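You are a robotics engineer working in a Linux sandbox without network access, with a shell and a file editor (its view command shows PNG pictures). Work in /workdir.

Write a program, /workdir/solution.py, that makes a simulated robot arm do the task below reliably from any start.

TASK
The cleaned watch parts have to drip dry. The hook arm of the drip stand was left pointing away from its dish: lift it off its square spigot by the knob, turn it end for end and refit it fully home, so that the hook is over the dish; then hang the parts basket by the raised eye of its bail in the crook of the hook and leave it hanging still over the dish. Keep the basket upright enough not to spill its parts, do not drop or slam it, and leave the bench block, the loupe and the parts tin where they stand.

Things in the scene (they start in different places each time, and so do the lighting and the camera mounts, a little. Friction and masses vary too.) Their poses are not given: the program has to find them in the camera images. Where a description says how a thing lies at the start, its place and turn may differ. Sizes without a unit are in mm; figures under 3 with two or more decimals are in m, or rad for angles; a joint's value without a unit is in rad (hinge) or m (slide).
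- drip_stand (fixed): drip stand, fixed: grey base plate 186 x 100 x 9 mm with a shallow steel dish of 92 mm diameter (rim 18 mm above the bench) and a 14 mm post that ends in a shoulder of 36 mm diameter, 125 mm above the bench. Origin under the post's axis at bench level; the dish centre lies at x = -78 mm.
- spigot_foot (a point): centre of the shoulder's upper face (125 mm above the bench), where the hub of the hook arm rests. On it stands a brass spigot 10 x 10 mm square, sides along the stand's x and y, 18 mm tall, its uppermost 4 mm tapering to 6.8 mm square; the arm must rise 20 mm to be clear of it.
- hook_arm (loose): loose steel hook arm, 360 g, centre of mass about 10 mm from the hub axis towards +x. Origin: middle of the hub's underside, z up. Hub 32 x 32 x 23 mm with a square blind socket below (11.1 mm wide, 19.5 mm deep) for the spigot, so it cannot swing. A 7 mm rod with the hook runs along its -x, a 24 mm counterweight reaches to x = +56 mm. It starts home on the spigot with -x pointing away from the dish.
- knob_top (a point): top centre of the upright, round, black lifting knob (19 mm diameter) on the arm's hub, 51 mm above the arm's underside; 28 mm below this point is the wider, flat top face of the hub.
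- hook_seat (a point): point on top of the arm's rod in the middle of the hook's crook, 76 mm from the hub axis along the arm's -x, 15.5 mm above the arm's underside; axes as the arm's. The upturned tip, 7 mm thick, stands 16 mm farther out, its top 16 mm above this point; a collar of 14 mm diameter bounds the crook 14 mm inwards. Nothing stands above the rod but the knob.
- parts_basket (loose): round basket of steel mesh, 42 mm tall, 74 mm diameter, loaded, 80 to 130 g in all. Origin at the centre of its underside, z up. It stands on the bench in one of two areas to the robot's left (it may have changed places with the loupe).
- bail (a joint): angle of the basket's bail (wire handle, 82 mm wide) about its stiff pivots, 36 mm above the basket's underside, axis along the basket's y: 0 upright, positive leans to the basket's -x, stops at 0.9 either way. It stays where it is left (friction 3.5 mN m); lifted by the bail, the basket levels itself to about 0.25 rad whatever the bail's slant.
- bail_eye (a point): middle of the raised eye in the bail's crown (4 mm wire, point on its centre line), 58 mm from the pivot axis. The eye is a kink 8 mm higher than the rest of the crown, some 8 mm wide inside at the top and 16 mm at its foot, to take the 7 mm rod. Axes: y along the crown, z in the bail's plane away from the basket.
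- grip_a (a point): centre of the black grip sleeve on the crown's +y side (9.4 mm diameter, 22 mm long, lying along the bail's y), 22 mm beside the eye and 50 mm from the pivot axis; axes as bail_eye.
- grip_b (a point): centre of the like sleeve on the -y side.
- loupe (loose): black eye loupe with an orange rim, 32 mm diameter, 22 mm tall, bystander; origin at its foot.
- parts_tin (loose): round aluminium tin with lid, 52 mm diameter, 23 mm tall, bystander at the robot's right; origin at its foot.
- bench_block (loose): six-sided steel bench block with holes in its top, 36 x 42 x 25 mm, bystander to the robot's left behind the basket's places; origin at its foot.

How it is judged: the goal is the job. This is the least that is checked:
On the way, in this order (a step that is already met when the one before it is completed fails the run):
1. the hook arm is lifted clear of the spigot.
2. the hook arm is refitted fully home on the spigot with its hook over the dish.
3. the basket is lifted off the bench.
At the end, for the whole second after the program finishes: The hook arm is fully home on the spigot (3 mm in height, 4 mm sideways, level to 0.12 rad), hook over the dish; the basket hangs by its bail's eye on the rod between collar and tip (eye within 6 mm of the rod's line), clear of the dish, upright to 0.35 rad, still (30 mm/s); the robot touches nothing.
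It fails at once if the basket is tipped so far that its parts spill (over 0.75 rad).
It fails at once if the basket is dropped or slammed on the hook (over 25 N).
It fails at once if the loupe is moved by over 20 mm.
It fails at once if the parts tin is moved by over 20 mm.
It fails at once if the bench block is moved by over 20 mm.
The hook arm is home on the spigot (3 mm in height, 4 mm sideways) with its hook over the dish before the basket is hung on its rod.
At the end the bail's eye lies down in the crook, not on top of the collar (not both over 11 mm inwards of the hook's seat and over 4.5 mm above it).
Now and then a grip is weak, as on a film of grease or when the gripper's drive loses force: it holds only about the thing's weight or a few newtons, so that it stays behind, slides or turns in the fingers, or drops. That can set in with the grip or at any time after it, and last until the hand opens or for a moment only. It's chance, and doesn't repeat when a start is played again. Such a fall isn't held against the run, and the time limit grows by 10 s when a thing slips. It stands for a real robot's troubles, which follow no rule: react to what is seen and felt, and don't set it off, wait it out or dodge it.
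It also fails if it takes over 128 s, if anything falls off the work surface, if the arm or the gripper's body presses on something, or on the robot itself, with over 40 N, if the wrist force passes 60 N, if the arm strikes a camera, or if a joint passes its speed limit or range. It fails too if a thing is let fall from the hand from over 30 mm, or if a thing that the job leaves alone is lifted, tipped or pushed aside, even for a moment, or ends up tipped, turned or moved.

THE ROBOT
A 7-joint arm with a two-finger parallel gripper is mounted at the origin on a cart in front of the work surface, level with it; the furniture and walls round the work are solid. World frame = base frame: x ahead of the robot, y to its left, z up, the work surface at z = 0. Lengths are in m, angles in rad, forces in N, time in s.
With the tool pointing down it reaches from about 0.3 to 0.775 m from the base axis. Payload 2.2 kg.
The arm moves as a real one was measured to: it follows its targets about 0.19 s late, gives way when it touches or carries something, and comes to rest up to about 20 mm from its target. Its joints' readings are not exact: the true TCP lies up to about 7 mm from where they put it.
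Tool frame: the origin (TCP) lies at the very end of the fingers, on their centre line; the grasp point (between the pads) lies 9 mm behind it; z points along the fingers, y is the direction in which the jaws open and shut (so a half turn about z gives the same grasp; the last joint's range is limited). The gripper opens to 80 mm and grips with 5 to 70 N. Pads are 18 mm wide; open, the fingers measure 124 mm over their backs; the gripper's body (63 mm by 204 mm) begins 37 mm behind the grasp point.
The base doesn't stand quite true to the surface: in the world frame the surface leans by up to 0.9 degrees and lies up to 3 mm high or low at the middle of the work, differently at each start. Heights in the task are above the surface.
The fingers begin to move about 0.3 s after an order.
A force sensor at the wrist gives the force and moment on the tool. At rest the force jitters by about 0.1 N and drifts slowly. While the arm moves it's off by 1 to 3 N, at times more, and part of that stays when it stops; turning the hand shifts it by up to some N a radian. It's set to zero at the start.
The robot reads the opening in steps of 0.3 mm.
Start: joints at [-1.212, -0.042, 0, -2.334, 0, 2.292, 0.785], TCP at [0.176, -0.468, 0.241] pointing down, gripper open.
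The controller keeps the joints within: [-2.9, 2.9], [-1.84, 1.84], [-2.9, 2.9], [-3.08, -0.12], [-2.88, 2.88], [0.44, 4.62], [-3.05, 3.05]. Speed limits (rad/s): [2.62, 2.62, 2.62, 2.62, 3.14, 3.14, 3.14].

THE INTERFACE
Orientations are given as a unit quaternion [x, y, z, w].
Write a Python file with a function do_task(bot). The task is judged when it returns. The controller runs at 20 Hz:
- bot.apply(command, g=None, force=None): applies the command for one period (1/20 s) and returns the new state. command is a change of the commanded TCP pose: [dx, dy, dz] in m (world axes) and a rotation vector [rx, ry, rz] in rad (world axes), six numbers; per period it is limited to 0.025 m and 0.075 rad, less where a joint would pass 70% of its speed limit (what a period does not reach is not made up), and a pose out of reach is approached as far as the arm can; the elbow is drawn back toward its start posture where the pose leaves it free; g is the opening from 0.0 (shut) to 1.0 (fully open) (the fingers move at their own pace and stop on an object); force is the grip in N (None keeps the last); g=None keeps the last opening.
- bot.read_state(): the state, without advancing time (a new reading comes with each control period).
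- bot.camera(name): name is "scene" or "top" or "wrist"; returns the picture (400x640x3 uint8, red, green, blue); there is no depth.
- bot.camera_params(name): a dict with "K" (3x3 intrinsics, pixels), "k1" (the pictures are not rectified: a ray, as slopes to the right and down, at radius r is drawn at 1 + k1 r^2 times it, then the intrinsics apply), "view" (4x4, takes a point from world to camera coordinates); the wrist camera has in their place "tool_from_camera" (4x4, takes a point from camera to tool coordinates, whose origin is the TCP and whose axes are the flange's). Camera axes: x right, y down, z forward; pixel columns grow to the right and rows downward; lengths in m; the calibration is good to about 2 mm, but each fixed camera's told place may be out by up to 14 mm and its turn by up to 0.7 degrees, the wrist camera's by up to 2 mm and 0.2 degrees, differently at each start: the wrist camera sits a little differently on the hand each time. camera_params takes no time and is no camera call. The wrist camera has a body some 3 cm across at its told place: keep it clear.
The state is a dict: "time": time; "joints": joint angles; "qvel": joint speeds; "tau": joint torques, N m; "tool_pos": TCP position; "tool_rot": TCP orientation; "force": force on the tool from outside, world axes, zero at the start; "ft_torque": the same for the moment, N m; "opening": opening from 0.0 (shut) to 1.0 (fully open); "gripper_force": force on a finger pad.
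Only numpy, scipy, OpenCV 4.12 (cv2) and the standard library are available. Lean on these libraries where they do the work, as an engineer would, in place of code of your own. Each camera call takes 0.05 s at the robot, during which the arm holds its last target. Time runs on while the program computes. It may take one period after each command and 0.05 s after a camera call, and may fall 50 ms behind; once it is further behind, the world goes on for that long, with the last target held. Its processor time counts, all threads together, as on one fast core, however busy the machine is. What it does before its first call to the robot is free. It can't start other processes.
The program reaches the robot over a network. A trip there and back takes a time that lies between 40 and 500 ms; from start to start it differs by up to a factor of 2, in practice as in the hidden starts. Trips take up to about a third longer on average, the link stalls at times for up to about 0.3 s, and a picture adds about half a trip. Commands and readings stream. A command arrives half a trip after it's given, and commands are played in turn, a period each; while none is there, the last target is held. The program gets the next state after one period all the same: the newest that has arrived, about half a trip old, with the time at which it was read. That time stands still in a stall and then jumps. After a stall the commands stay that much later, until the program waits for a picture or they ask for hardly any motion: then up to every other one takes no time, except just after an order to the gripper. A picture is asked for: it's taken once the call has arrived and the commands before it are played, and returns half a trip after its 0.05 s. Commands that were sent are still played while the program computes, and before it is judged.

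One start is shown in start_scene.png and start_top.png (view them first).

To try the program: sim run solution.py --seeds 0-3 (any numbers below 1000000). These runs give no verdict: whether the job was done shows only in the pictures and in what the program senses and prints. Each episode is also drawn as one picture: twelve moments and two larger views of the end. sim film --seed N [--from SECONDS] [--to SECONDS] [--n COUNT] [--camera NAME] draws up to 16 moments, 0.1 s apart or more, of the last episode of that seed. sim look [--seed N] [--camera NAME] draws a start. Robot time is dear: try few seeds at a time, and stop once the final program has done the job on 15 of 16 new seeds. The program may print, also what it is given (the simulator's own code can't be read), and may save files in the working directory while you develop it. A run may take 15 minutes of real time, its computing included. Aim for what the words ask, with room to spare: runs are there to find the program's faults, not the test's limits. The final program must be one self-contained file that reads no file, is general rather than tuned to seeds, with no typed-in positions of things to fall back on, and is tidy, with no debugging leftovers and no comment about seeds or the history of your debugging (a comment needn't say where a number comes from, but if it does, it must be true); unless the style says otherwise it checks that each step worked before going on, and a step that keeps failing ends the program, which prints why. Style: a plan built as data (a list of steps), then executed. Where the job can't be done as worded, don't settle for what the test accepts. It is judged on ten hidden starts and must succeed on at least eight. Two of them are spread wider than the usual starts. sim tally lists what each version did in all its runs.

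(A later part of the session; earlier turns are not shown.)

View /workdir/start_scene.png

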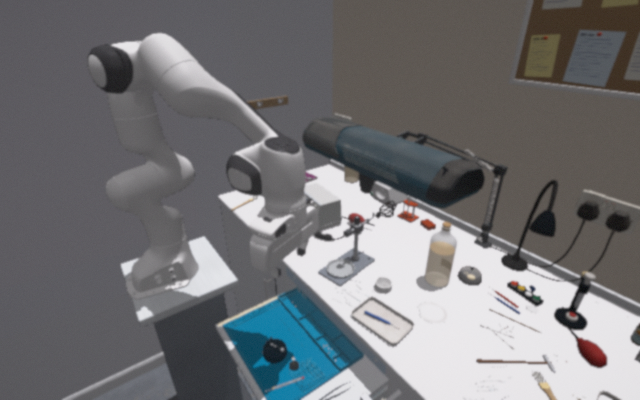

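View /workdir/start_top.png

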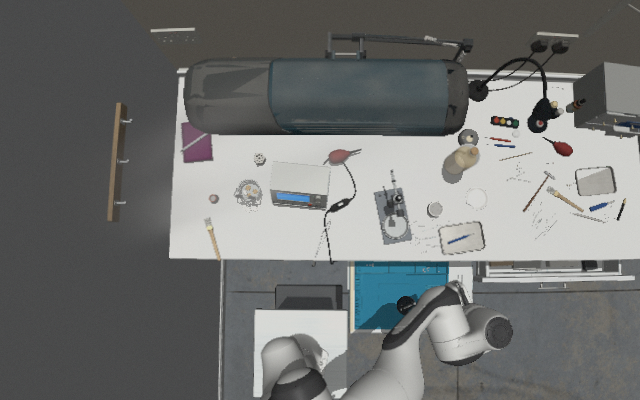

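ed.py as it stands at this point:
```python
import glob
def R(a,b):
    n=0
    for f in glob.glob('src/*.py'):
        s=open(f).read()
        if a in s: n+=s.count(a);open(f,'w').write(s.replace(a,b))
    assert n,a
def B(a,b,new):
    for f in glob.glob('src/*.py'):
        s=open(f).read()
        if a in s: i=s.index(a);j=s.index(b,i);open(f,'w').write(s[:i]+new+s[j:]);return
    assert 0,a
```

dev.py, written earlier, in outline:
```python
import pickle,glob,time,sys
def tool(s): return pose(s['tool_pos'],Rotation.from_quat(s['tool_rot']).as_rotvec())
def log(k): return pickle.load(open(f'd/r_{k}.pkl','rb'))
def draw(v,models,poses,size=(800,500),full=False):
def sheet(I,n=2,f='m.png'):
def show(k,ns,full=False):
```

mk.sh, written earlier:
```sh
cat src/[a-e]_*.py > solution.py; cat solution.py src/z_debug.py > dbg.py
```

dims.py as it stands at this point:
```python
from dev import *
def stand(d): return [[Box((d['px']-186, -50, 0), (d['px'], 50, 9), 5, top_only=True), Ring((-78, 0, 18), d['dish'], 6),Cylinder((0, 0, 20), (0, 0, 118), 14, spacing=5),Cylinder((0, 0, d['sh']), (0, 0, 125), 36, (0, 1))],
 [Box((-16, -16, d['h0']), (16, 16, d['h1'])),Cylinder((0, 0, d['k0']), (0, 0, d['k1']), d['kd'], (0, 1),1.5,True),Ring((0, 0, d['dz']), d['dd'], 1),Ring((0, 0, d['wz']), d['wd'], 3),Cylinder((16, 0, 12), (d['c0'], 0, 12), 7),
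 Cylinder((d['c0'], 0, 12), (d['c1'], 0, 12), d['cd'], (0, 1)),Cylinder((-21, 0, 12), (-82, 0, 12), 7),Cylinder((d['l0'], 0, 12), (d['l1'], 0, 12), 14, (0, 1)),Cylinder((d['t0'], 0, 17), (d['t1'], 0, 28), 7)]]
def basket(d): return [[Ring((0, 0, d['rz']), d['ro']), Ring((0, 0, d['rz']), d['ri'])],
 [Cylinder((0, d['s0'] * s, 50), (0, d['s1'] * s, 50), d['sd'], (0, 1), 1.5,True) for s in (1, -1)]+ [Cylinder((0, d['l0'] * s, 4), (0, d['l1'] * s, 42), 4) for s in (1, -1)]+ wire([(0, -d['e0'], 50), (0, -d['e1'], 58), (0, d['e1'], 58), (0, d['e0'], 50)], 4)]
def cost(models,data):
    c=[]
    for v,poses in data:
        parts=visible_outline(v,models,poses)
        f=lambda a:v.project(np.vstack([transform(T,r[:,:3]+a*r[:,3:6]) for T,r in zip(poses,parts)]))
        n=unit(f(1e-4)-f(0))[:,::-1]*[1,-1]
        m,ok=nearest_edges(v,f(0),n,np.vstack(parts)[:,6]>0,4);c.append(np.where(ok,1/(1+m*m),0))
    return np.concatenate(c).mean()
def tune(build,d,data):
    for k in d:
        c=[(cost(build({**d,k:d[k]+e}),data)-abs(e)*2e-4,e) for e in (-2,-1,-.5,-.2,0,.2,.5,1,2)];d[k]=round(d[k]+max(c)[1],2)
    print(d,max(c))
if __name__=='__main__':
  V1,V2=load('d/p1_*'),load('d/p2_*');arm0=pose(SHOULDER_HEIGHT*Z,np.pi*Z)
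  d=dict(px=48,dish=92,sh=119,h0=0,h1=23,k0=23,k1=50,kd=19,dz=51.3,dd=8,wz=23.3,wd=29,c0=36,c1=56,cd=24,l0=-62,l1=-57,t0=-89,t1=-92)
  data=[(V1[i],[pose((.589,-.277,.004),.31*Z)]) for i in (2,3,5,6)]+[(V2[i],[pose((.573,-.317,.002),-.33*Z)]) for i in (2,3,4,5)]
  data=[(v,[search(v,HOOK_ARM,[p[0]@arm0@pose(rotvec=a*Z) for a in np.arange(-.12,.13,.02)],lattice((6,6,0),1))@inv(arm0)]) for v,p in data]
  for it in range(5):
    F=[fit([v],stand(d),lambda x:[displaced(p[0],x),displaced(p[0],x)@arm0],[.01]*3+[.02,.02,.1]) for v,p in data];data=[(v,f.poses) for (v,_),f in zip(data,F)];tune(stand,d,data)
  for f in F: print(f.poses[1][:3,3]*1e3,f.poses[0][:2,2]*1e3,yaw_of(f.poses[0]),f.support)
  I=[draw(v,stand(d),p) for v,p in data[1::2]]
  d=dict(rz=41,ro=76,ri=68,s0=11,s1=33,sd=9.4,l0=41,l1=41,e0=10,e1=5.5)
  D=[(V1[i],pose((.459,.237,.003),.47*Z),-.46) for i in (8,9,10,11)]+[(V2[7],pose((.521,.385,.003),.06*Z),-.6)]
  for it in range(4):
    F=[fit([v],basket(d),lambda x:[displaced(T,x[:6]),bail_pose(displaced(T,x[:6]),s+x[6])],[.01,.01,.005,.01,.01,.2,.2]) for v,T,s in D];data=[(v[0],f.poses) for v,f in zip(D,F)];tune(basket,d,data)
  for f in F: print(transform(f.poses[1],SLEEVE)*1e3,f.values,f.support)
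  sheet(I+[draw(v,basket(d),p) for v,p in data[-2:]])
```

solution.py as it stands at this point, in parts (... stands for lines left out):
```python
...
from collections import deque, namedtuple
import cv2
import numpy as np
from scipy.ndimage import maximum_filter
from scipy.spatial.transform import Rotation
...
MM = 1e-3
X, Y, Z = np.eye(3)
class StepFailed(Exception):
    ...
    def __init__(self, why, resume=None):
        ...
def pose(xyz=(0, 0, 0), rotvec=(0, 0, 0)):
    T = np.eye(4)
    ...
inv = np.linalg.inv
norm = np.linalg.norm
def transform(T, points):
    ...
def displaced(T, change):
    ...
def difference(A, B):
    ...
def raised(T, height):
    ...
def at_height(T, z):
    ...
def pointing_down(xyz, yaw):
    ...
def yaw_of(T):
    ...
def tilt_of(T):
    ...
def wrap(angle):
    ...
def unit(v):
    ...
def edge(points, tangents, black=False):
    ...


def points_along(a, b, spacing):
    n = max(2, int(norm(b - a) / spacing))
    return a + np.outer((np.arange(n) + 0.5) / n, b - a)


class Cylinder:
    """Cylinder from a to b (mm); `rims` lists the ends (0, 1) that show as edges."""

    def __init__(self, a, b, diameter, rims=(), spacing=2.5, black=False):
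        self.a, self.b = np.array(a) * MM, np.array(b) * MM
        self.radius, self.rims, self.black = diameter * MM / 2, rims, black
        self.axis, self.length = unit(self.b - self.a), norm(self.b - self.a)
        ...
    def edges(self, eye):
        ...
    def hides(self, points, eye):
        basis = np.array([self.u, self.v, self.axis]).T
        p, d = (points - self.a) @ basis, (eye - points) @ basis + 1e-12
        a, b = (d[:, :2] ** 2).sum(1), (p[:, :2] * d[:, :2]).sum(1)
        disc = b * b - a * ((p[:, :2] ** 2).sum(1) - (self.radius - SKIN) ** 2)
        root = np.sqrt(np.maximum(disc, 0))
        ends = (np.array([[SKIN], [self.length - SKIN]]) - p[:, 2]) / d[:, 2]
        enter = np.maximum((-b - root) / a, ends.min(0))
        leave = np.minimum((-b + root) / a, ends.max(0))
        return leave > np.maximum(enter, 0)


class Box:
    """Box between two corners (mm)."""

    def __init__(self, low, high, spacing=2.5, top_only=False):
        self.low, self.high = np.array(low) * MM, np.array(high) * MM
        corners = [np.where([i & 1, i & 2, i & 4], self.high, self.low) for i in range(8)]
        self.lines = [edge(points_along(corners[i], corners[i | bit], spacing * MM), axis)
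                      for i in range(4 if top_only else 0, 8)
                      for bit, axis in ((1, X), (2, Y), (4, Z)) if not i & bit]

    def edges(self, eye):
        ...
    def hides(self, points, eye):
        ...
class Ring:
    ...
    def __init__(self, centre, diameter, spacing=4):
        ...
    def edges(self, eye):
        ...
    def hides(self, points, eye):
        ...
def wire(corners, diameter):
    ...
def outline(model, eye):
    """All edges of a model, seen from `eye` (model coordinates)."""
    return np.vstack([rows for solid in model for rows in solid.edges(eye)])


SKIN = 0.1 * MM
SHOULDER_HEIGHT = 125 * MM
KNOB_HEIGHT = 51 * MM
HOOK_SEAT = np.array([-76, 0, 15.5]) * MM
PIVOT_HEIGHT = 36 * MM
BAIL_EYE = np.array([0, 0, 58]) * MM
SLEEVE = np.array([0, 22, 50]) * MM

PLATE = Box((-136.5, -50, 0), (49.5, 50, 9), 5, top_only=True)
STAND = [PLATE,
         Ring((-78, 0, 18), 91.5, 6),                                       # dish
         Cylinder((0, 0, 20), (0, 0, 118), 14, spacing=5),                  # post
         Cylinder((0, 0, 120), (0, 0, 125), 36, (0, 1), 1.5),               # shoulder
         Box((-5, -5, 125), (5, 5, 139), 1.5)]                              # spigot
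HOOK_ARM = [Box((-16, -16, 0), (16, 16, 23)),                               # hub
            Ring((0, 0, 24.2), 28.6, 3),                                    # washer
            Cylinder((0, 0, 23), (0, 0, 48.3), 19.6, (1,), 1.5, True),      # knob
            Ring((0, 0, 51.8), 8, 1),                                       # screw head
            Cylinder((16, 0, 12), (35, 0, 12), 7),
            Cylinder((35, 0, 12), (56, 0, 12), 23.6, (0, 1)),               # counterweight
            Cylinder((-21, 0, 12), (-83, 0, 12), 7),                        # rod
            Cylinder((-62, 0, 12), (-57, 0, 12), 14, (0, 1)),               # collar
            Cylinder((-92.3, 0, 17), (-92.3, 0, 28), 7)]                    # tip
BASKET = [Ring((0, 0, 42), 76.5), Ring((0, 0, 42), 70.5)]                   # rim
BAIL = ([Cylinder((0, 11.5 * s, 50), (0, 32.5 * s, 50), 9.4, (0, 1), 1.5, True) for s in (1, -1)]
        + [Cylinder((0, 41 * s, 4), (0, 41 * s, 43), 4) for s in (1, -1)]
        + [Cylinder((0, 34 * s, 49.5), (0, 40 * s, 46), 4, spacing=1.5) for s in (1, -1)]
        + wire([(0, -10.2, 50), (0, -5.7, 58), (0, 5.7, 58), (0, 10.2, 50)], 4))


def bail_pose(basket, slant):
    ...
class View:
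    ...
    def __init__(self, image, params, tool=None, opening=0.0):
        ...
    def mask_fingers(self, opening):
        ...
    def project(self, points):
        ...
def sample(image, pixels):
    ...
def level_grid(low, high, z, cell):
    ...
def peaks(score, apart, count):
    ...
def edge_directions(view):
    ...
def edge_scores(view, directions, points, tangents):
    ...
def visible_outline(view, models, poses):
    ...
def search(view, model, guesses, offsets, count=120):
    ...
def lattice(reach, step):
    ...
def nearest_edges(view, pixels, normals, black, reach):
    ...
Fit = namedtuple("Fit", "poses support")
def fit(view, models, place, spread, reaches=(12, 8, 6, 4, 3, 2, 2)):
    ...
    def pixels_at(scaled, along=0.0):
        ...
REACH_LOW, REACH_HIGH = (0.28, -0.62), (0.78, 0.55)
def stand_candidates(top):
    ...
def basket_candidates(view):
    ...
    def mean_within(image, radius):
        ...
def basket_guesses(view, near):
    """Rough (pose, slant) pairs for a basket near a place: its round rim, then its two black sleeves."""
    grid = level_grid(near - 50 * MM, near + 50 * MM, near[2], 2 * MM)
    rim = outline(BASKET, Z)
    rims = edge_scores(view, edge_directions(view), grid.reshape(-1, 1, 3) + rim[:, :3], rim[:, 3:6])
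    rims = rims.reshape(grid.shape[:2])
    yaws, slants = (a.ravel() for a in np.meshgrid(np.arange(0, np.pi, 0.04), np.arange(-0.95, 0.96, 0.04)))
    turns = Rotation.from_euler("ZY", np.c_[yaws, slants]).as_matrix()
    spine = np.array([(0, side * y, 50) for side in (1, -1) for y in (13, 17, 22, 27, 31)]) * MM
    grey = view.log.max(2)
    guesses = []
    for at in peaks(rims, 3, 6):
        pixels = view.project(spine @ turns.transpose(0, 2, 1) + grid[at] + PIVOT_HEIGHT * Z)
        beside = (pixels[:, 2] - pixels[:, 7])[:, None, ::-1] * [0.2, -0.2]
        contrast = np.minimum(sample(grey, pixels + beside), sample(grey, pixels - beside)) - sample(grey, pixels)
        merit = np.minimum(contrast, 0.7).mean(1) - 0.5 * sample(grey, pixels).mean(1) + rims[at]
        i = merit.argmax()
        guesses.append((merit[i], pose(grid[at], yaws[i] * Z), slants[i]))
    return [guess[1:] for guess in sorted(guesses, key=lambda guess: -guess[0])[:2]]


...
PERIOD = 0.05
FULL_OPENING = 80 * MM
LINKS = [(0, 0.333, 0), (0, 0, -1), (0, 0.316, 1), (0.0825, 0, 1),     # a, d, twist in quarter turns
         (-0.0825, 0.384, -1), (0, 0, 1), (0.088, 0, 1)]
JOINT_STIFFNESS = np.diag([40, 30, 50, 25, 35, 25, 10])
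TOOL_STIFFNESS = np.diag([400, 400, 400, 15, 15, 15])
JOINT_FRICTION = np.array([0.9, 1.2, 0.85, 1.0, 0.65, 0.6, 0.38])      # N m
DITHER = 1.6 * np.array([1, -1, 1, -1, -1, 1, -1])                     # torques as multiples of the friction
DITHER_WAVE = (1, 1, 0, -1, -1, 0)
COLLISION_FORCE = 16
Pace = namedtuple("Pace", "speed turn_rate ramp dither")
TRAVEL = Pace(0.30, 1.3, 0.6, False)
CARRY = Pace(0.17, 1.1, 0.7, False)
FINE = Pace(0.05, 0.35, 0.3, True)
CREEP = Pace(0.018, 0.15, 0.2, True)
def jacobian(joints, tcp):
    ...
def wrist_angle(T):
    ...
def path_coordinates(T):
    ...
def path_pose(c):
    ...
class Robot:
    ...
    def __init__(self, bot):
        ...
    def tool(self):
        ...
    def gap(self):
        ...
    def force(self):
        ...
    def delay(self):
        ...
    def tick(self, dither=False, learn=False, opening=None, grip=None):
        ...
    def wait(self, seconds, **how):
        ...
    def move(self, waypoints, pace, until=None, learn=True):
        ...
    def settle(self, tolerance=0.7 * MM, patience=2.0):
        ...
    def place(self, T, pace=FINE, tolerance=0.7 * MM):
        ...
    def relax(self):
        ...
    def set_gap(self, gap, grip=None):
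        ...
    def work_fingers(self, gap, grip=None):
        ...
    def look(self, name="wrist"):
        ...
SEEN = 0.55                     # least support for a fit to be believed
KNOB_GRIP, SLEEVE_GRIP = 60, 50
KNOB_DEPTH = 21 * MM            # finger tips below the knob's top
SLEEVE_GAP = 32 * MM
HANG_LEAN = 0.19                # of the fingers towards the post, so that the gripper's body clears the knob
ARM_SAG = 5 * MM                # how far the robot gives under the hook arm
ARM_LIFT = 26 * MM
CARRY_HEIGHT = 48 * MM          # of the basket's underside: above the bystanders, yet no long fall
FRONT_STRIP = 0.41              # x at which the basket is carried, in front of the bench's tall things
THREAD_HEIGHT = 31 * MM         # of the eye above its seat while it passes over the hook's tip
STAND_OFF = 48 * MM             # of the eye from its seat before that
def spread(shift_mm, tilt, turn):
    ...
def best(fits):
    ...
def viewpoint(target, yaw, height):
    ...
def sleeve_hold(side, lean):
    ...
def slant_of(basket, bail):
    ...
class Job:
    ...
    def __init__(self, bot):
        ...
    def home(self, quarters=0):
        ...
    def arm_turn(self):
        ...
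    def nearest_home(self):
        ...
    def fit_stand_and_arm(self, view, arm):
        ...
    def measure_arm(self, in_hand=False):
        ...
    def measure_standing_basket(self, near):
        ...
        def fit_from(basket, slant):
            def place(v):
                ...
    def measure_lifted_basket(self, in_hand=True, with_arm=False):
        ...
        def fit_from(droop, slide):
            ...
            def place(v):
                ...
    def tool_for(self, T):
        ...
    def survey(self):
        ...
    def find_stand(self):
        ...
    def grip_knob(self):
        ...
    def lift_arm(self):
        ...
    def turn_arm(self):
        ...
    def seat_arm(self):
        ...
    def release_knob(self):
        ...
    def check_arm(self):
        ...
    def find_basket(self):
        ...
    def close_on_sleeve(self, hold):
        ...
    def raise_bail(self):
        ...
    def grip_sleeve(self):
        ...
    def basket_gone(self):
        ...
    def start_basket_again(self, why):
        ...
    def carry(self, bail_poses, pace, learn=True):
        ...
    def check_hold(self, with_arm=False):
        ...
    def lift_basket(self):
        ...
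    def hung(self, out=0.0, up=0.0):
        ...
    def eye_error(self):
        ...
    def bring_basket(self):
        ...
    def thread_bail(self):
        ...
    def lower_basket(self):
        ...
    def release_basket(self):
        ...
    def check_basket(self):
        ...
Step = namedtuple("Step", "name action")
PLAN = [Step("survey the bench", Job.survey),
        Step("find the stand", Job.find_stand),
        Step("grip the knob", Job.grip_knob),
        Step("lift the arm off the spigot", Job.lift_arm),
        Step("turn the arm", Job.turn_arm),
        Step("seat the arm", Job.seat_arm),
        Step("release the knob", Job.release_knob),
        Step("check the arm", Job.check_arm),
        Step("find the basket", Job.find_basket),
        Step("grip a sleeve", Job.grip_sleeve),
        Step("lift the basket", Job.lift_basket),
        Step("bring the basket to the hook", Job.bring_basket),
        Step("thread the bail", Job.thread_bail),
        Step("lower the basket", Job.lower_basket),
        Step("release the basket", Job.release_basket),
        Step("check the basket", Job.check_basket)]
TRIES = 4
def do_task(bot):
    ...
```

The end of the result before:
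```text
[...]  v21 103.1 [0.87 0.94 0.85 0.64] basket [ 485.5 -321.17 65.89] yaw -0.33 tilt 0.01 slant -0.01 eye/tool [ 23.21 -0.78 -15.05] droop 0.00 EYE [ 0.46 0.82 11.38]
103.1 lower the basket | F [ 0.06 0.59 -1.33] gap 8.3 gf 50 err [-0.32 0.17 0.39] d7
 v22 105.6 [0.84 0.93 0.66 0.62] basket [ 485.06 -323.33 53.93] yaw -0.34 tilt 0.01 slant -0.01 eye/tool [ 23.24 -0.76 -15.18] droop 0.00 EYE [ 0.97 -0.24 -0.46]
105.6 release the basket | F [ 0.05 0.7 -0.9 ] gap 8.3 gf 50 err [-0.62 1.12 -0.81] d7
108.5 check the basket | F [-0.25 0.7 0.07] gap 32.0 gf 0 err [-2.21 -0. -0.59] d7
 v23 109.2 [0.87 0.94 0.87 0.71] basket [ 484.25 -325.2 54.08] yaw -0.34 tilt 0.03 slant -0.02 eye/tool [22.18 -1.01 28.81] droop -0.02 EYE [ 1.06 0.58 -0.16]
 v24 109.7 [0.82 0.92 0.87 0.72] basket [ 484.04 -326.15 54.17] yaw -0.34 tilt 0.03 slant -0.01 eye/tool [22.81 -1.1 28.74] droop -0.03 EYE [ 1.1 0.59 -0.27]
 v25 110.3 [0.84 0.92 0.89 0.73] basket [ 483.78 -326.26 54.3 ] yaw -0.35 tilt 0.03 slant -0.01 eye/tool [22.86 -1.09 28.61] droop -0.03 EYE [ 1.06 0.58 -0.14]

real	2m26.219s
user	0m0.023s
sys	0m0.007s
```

```bash
cd /workdir; mkdir -p old; cp d/r_* old/; python3 - <<'E'
from ed import *
R('''        Step("grip a sleeve"''','''        Step("raise the bail", Job.raise_bail),
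        Step("grip a sleeve"''')
R("    _LOG.setdefault('txt',[]).append(f\"   v{view.n}","    if r.support.sum()<max(f[3].sum() for f in _LOG['fits'] if f[0]==view.n): return r\n    if _LOG['txt'][-1].startswith(f'   v{view.n} '): _LOG['txt'].pop()\n    _LOG.setdefault('txt',[]).append(f\"   v{view.n}")
R("""    print(_LOG['txt'][-1])
    open(""","""    finally: print(_LOG['txt'][-1]);open(""")
E
sh mk.sh; python3 -c "
from dev import *
sheet(show(76936,[2,8,6,11,15,22]))"
```

View /workdir/m.png

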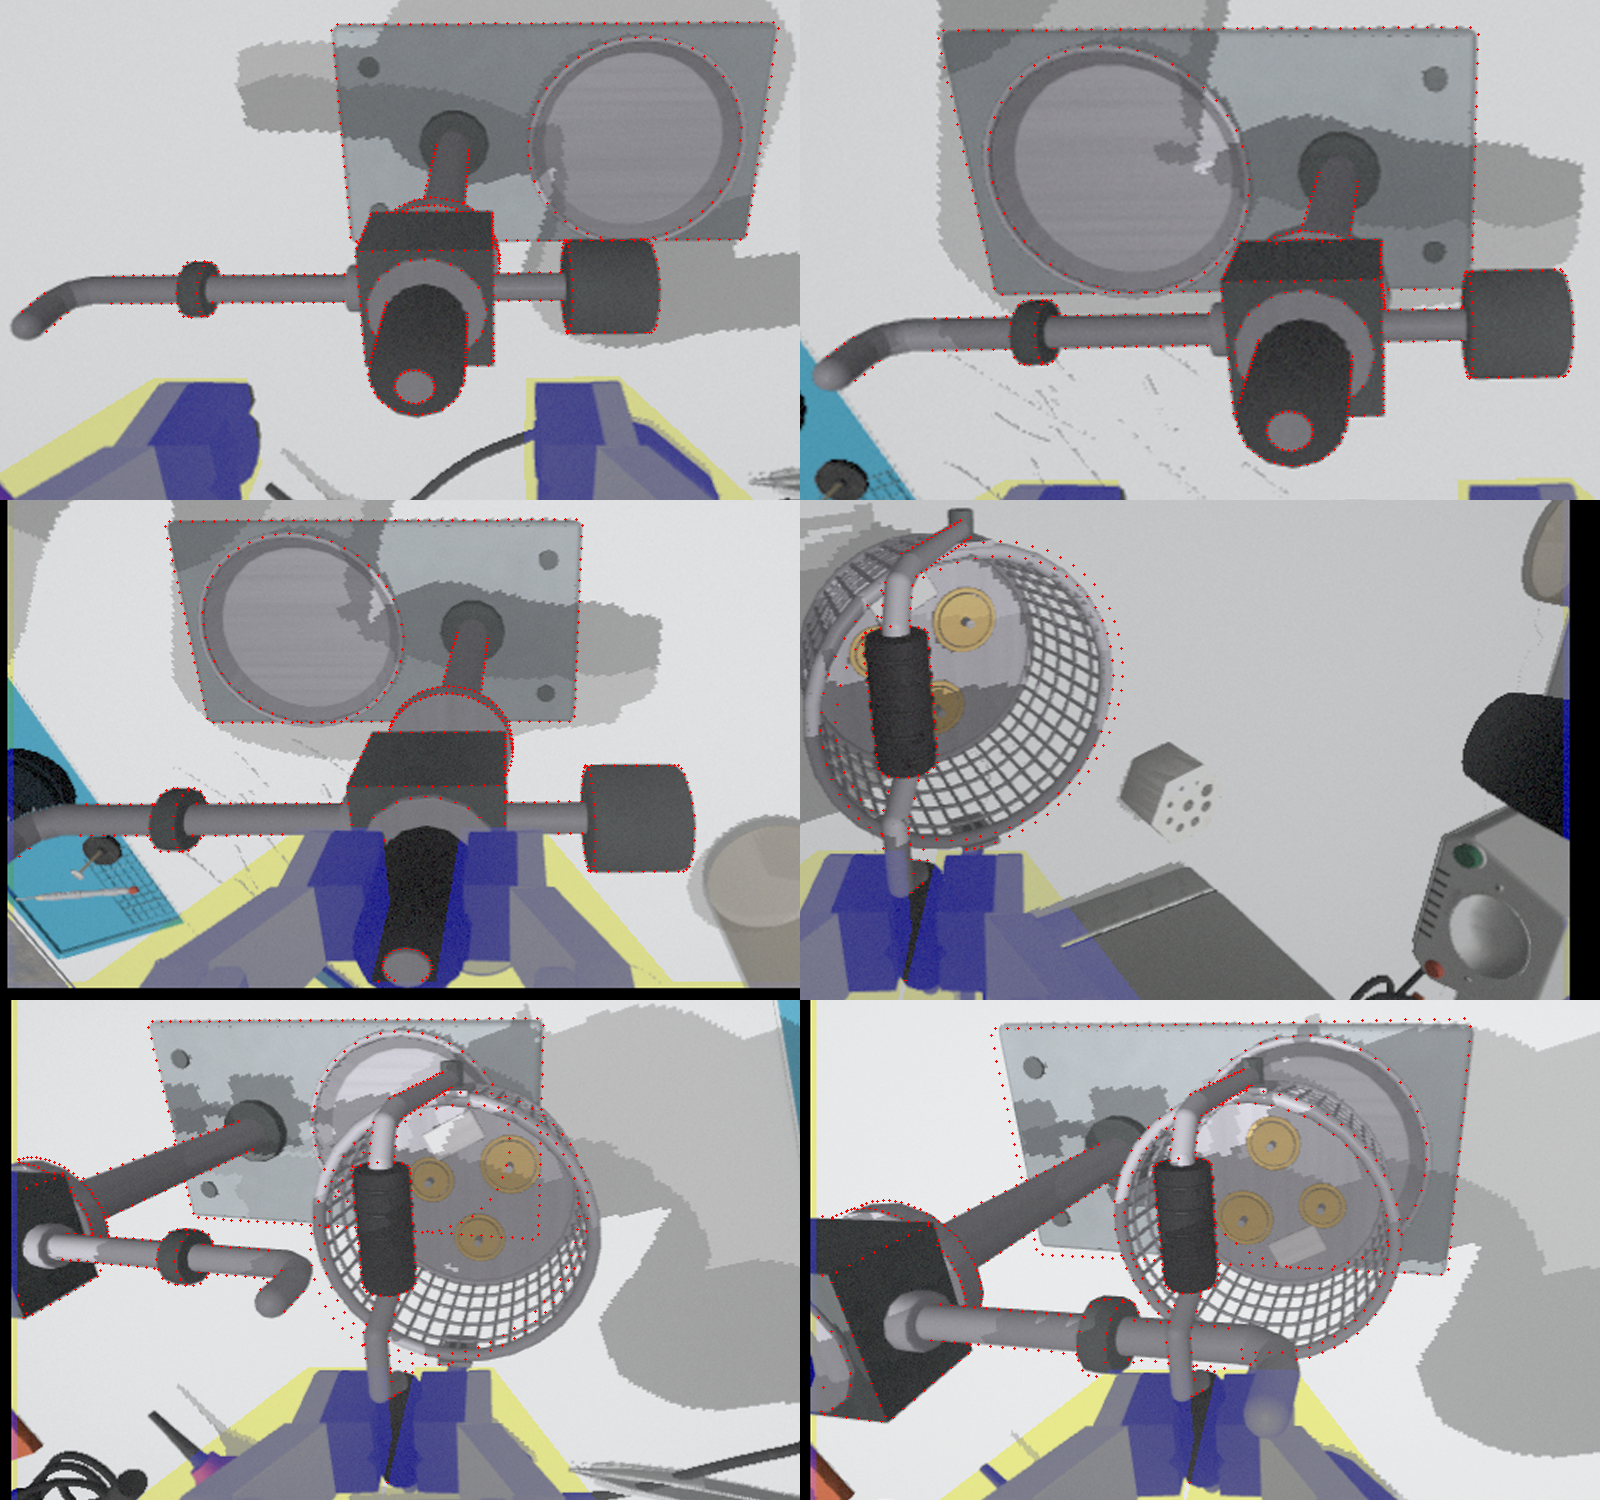

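```bash
cd /workdir; python3 - <<'E'
from ed import *
R("def wire(",'''class Wall:
    """Thin upright round wall about the z axis (mm) that hides what is behind it and shows no edges."""

    def __init__(self, diameter, height):
        self.radius, self.height = diameter * MM / 2, height * MM

    def edges(self, eye):
        return []

    def hides(self, points, eye):
        rays = eye - points
        crossings = circle_crossings(points, rays, self.radius)
        z = points[:, 2] + crossings * rays[:, 2]
        return (crossings[1] > crossings[0]) & ((crossings > 0) & (z > 0) & (z < self.height)).any(0)


def wire(''')
R("class Cylinder:",'''def circle_crossings(points, rays, radius):
    """How far along each ray it enters and leaves a circle about the z axis (equal if it misses)."""
    a, b = (rays[:, :2] ** 2).sum(1), (points[:, :2] * rays[:, :2]).sum(1)
    root = np.sqrt(np.maximum(b * b - a * ((points[:, :2] ** 2).sum(1) - radius ** 2), 0))
    return np.array([-b - root, -b + root]) / a


class Cylinder:''')
B("        a, b = (d[:, :2]","        ends = ","        sides = circle_crossings(p, d, self.radius - SKIN)\n")
B("        enter = np.max","\n\nclass Box","        return np.minimum(sides[1], ends.max(0)) > np.maximum(sides[0], ends.min(0)).clip(0)\n")
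R(", top_only=False","");R("range(4 if top_only else 0, 8)\n                      for","range(8) for");R(", top_only=True","")
R("BASKET = [Ring((0, 0, 42), 76.5), Ring((0, 0, 42), 70.5)]                   # rim","RIM = [Ring((0, 0, 42), 76.5), Ring((0, 0, 42), 70.5)]\nBASKET = RIM + [Wall(73, 41), Cylinder((0, 0, 0), (0, 0, 3), 70, (1,))]")
R("rim = outline(BASKET, Z)","rim = outline(RIM, Z)")
E
sh mk.sh; cat > dims.py <<'E'
from dev import *
def stand(d): return [[Box((d['px']-186, -50, d['p0']), (d['px'], 50, 9), 5), Ring((-78, 0, 18), d['dish'], 6),Ring((-78, 0, 18), d['dish2'], 6),Cylinder((0, 0, 20), (0, 0, 118), 14, spacing=5),Cylinder((0, 0, 9), (0, 0, d['fz']), d['fd'],(0,1), 4),Cylinder((0, 0, d['sh']), (0, 0, 125), 36, (0, 1),1.5)],
 [Box((-16, -16, 0), (16, 16, 23)),Cylinder((0, 0, 23), (0, 0, d['k1']), d['kd'], (1,),1.5,True),Ring((0, 0, d['dz']), d['dd'], 1),Ring((0, 0, d['wz']), d['wd'], 3),Cylinder((16, 0, 12), (d['c0'], 0, 12), 7),
 Cylinder((d['c0'], 0, 12), (d['c1'], 0, 12), d['cd'], (0, 1)),Cylinder((-21, 0, 12), (-82, 0, 12), 7),Cylinder((d['l0'], 0, 12), (d['l1'], 0, 12), d['ld'], (0, 1)),Cylinder((d['t0'], 0, 19), (d['t0'], 0, 28), 7)]]
def basket(d): return [[Ring((0, 0, d['rz']), d['ro']), Ring((0, 0, d['rz']), d['ri']),Wall(73,41),Cylinder((0,0,-1),(0,0,d['fz']),d['fd'],(1,))],
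 [Cylinder((0, d['s0'] * s, 50), (0, d['s1'] * s, 50), d['sd'], (0, 1), 1.5,True) for s in (1, -1)]+ [Cylinder((0, 41 * s, 4), (0, 41 * s, 42), 4) for s in (1, -1)]+[Cylinder((0, 34 * s, d['a']), (0, 39 * s, d['b']), 4, spacing=1.5) for s in (1, -1)]+ wire([(0, -d['e0'], 50), (0, -d['e1'], 58), (0, d['e1'], 58), (0, d['e0'], 50)], 4)]
def cost(models,data):
    c=[]
    for v,poses in data:
        parts=visible_outline(v,models,poses)
        f=lambda a:v.project(np.vstack([transform(T,r[:,:3]+a*r[:,3:6]) for T,r in zip(poses,parts)]))
        n=unit(f(1e-4)-f(0))[:,::-1]*[1,-1]
        m,ok=nearest_edges(v,f(0),n,np.vstack(parts)[:,6]>0,4);c.append(np.where(ok,1/(1+m*m),0))
    return np.concatenate(c).mean()
def tune(build,d,data):
    for k in d:
        c=[(cost(build({**d,k:d[k]+e}),data)-abs(e)*2e-4,e) for e in (-2,-.7,-.2,0,.2,.7,2)];d[k]=round(d[k]+max(c)[1],2)
    print(d,max(c))
S=[];D=[]
for k in (76936,17195):
    L=log(k)
    for n in range(1,len(L['views'])):
        _,names,P,s=max((f for f in L['fits'] if f[0]==n),key=lambda f:f[3].sum())
        if names[0]=='STAND': S.append((View(*L['views'][n]),P))
        elif s[0]>.8: D.append((View(*L['views'][n]),P[:2]))
d=dict(px=49.5,p0=0,dish=92,dish2=88,fz=14,fd=30,sh=120,k1=48.3,kd=19.6,dz=51.8,dd=8,wz=24.2,wd=28.6,c0=35,c1=56,cd=23.6,l0=-62,l1=-57,ld=14,t0=-92.3)
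for it in range(3):
    F=[]
    for v,P in S:
        rel=inv(P[0])@P[1];free=rel[2,3]>.13
        if not free: rel=pose(.125*Z,yaw_of(rel)*Z)
        F.append(fit(v,stand(d),lambda x:[displaced(P[0],x[:6]),displaced(P[0],x[:6])@displaced(rel,x[6:])],spread(5,.02,.05)+(spread(5,.03,.05) if free else [3e-4,3e-4,1e-6,1e-5,1e-5,.02]),(5,3,2,2)))
    S=[(v,f.poses) for (v,_),f in zip(S,F)];tune(stand,d,S)
for v,P in S:
    f=fit(v,stand(d),lambda x:[displaced(P[0],x[:6]),displaced(P[1],x[6:])],spread(4,.01,.02)+spread(5,.05,.1));T=inv(f.poses[0])@f.poses[1];print(T[:3,3]*1e3,T[:2,2]*1e3,f.support)
d=dict(rz=42,ro=76.5,ri=70.5,fz=3,fd=70,s0=11.5,s1=32.5,sd=9.4,a=49.5,b=47,e0=10.2,e1=5.7)
for it in range(3):
    tune(basket,d,D)
    F=[fit(v,basket(d),lambda x:[displaced(P[0],x[:6]),bail_pose(displaced(P[0],x[:6]),slant_of(*P)+x[6])],spread(5,.03,.1)+[.1],(4,3,2,2)) for v,P in D];D=[(v[0],f.poses) for v,f in zip(D,F)]
print([f.support for f in F])
sheet([draw(v,stand(d),p) for v,p in S[5:8:2]]+[draw(v,basket(d),p) for v,p in D[3:5]])
E
time python3 dims.py
```

View /workdir/m.png

```text
{'px': 49.7, 'p0': 2, 'dish': 91.8, 'dish2': 88.2, 'fz': 14, 'fd': 30, 'sh': 119.8, 'k1': 48.5, 'kd': 19.6, 'dz': 51.8, 'dd': 8.2, 'wz': 24.2, 'wd': 28.6, 'c0': 35, 'c1': 56, 'cd': 23.8, 'l0': -62, 'l1': -56.8, 'ld': 13.3, 't0': -93.0} (np.float64(0.7708667388069131), -0.7)
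{'px': 49.9, 'p0': 4, 'dish': 91.8, 'dish2': 90.2, 'fz': 14, 'fd': 30, 'sh': 119.8, 'k1': 48.5, 'kd': 19.8, 'dz': 51.8, 'dd': 8.2, 'wz': 24.4, 'wd': 28.6, 'c0': 35, 'c1': 55.8, 'cd': 23.8, 'l0': -62.2, 'l1': -56.6, 'ld': 13.3, 't0': -93.0} (np.float64(0.8060649006803674), 0)
{'px': 49.9, 'p0': 4.7, 'dish': 91.8, 'dish2': 92.2, 'fz': 14.2, 'fd': 30, 'sh': 119.8, 'k1': 48.3, 'kd': 19.8, 'dz': 51.8, 'dd': 8.2, 'wz': 24.4, 'wd': 28.6, 'c0': 35, 'c1': 55.8, 'cd': 23.8, 'l0': -62.2, 'l1': -56.6, 'ld': 13.3, 't0': -93.0} (np.float64(0.8247981297822042), 0)
[ -0.66  -0.64 126.88] [ -4.97 -10.42] [0.93 0.96]
[ -0.12  -0.63 126.34] [-2.55 -8.85] [0.9  0.98]
[  0.39  -0.47 151.12] [-5.76 -4.73] [0.93 0.95]
[ -1.03   3.45 148.26] [-0.06 15.  ] [0.92 0.94]
[  0.14   1.42 146.94] [-3.94  2.67] [0.93 0.92]
[  0.33   1.42 145.93] [-2.25 -2.74] [0.93 0.92]
[  0.4    0.03 125.55] [-7.24  4.59] [0.92 0.91]
[  0.34   1.22 124.96] [ 3.89 18.46] [0.94 0.97]
[ -0.59  -1.67 126.42] [ -6.08 -19.93] [0.94 0.98]
[ -0.01  -1.99 126.02] [ -0.61 -17.18] [0.91 0.98]
[  0.38  -1.03 150.67] [  0.46 -10.12] [0.94 0.93]
[ -2.54  -0.61 147.03] [6.03 1.36] [0.96 0.95]
[ -0.33   0.15 145.54] [ 0.16 -4.68] [0.94 0.94]
[  0.5    0.46 125.74] [-7.44  8.38] [0.93 0.92]
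[  0.32   0.5  125.33] [4.11 7.26] [0.95 0.98]
{'rz': 42, 'ro': 76.5, 'ri': 70.7, 'fz': 3.7, 'fd': 70.7, 's0': 11.5, 's1': 32.7, 'sd': 9.2, 'a': 50.2, 'b': 46.8, 'e0': 10.2, 'e1': 5.7} (np.float64(0.7730285665499421), 0)
{'rz': 42, 'ro': 76.3, 'ri': 70.7, 'fz': 3.7, 'fd': 70.5, 's0': 11.5, 's1': 32.7, 'sd': 9.2, 'a': 50.2, 'b': 46.8, 'e0': 10.2, 'e1': 5.7} (np.float64(0.7806121011584185), 0)
{'rz': 42, 'ro': 76.3, 'ri': 70.7, 'fz': 3.7, 'fd': 70.5, 's0': 11.5, 's1': 32.7, 'sd': 9.2, 'a': 50.2, 'b': 46.8, 'e0': 10.2, 'e1': 5.7} (np.float64(0.7842951283108371), 0)
[array([0.9 , 0.93]), array([0.91, 0.94]), array([0.88, 0.98]), array([0.93, 0.94]), array([0.93, 0.94]), array([0.93, 0.9 ]), array([0.91, 0.96]), array([0.83, 0.93]), array([0.91, 0.97]), array([0.82, 0.93]), array([0.78, 0.98]), array([0.83, 0.93]), array([0.85, 0.95]), array([0.81, 0.93]), array([0.82, 0.93]), array([0.88, 0.95]), array([0.87, 0.91]), array([0.88, 0.92])]
Traceback (most recent call last):
  File "/workdir/dims.py", line 41, in <module>
    sheet([draw(v,stand(d),p) for v,p in S[5:8:2]]+[draw(v,basket(d),p) for v,p in D[3:5]])
                  ~~~~~^^^
  File "/workdir/dims.py", line 2, in stand
    def stand(d): return [[Box((d['px']-186, -50, d['p0']), (d['px'], 50, 9), 5), Ring((-78, 0, 18), d['dish'], 6),Ring((-78, 0, 18), d['dish2'], 6),Cylinder((0, 0, 20), (0, 0, 118), 14, spacing=5),Cylinder((0, 0, 9), (0, 0, d['fz']), d['fd'],(0,1), 4),Cylinder((0, 0, d['sh']), (0, 0, 125), 36, (0, 1),1.5)],
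                                ~^^^^^^
KeyError: 'px'

real	0m37.081s
user	0m37.596s
sys	0m0.076s
```

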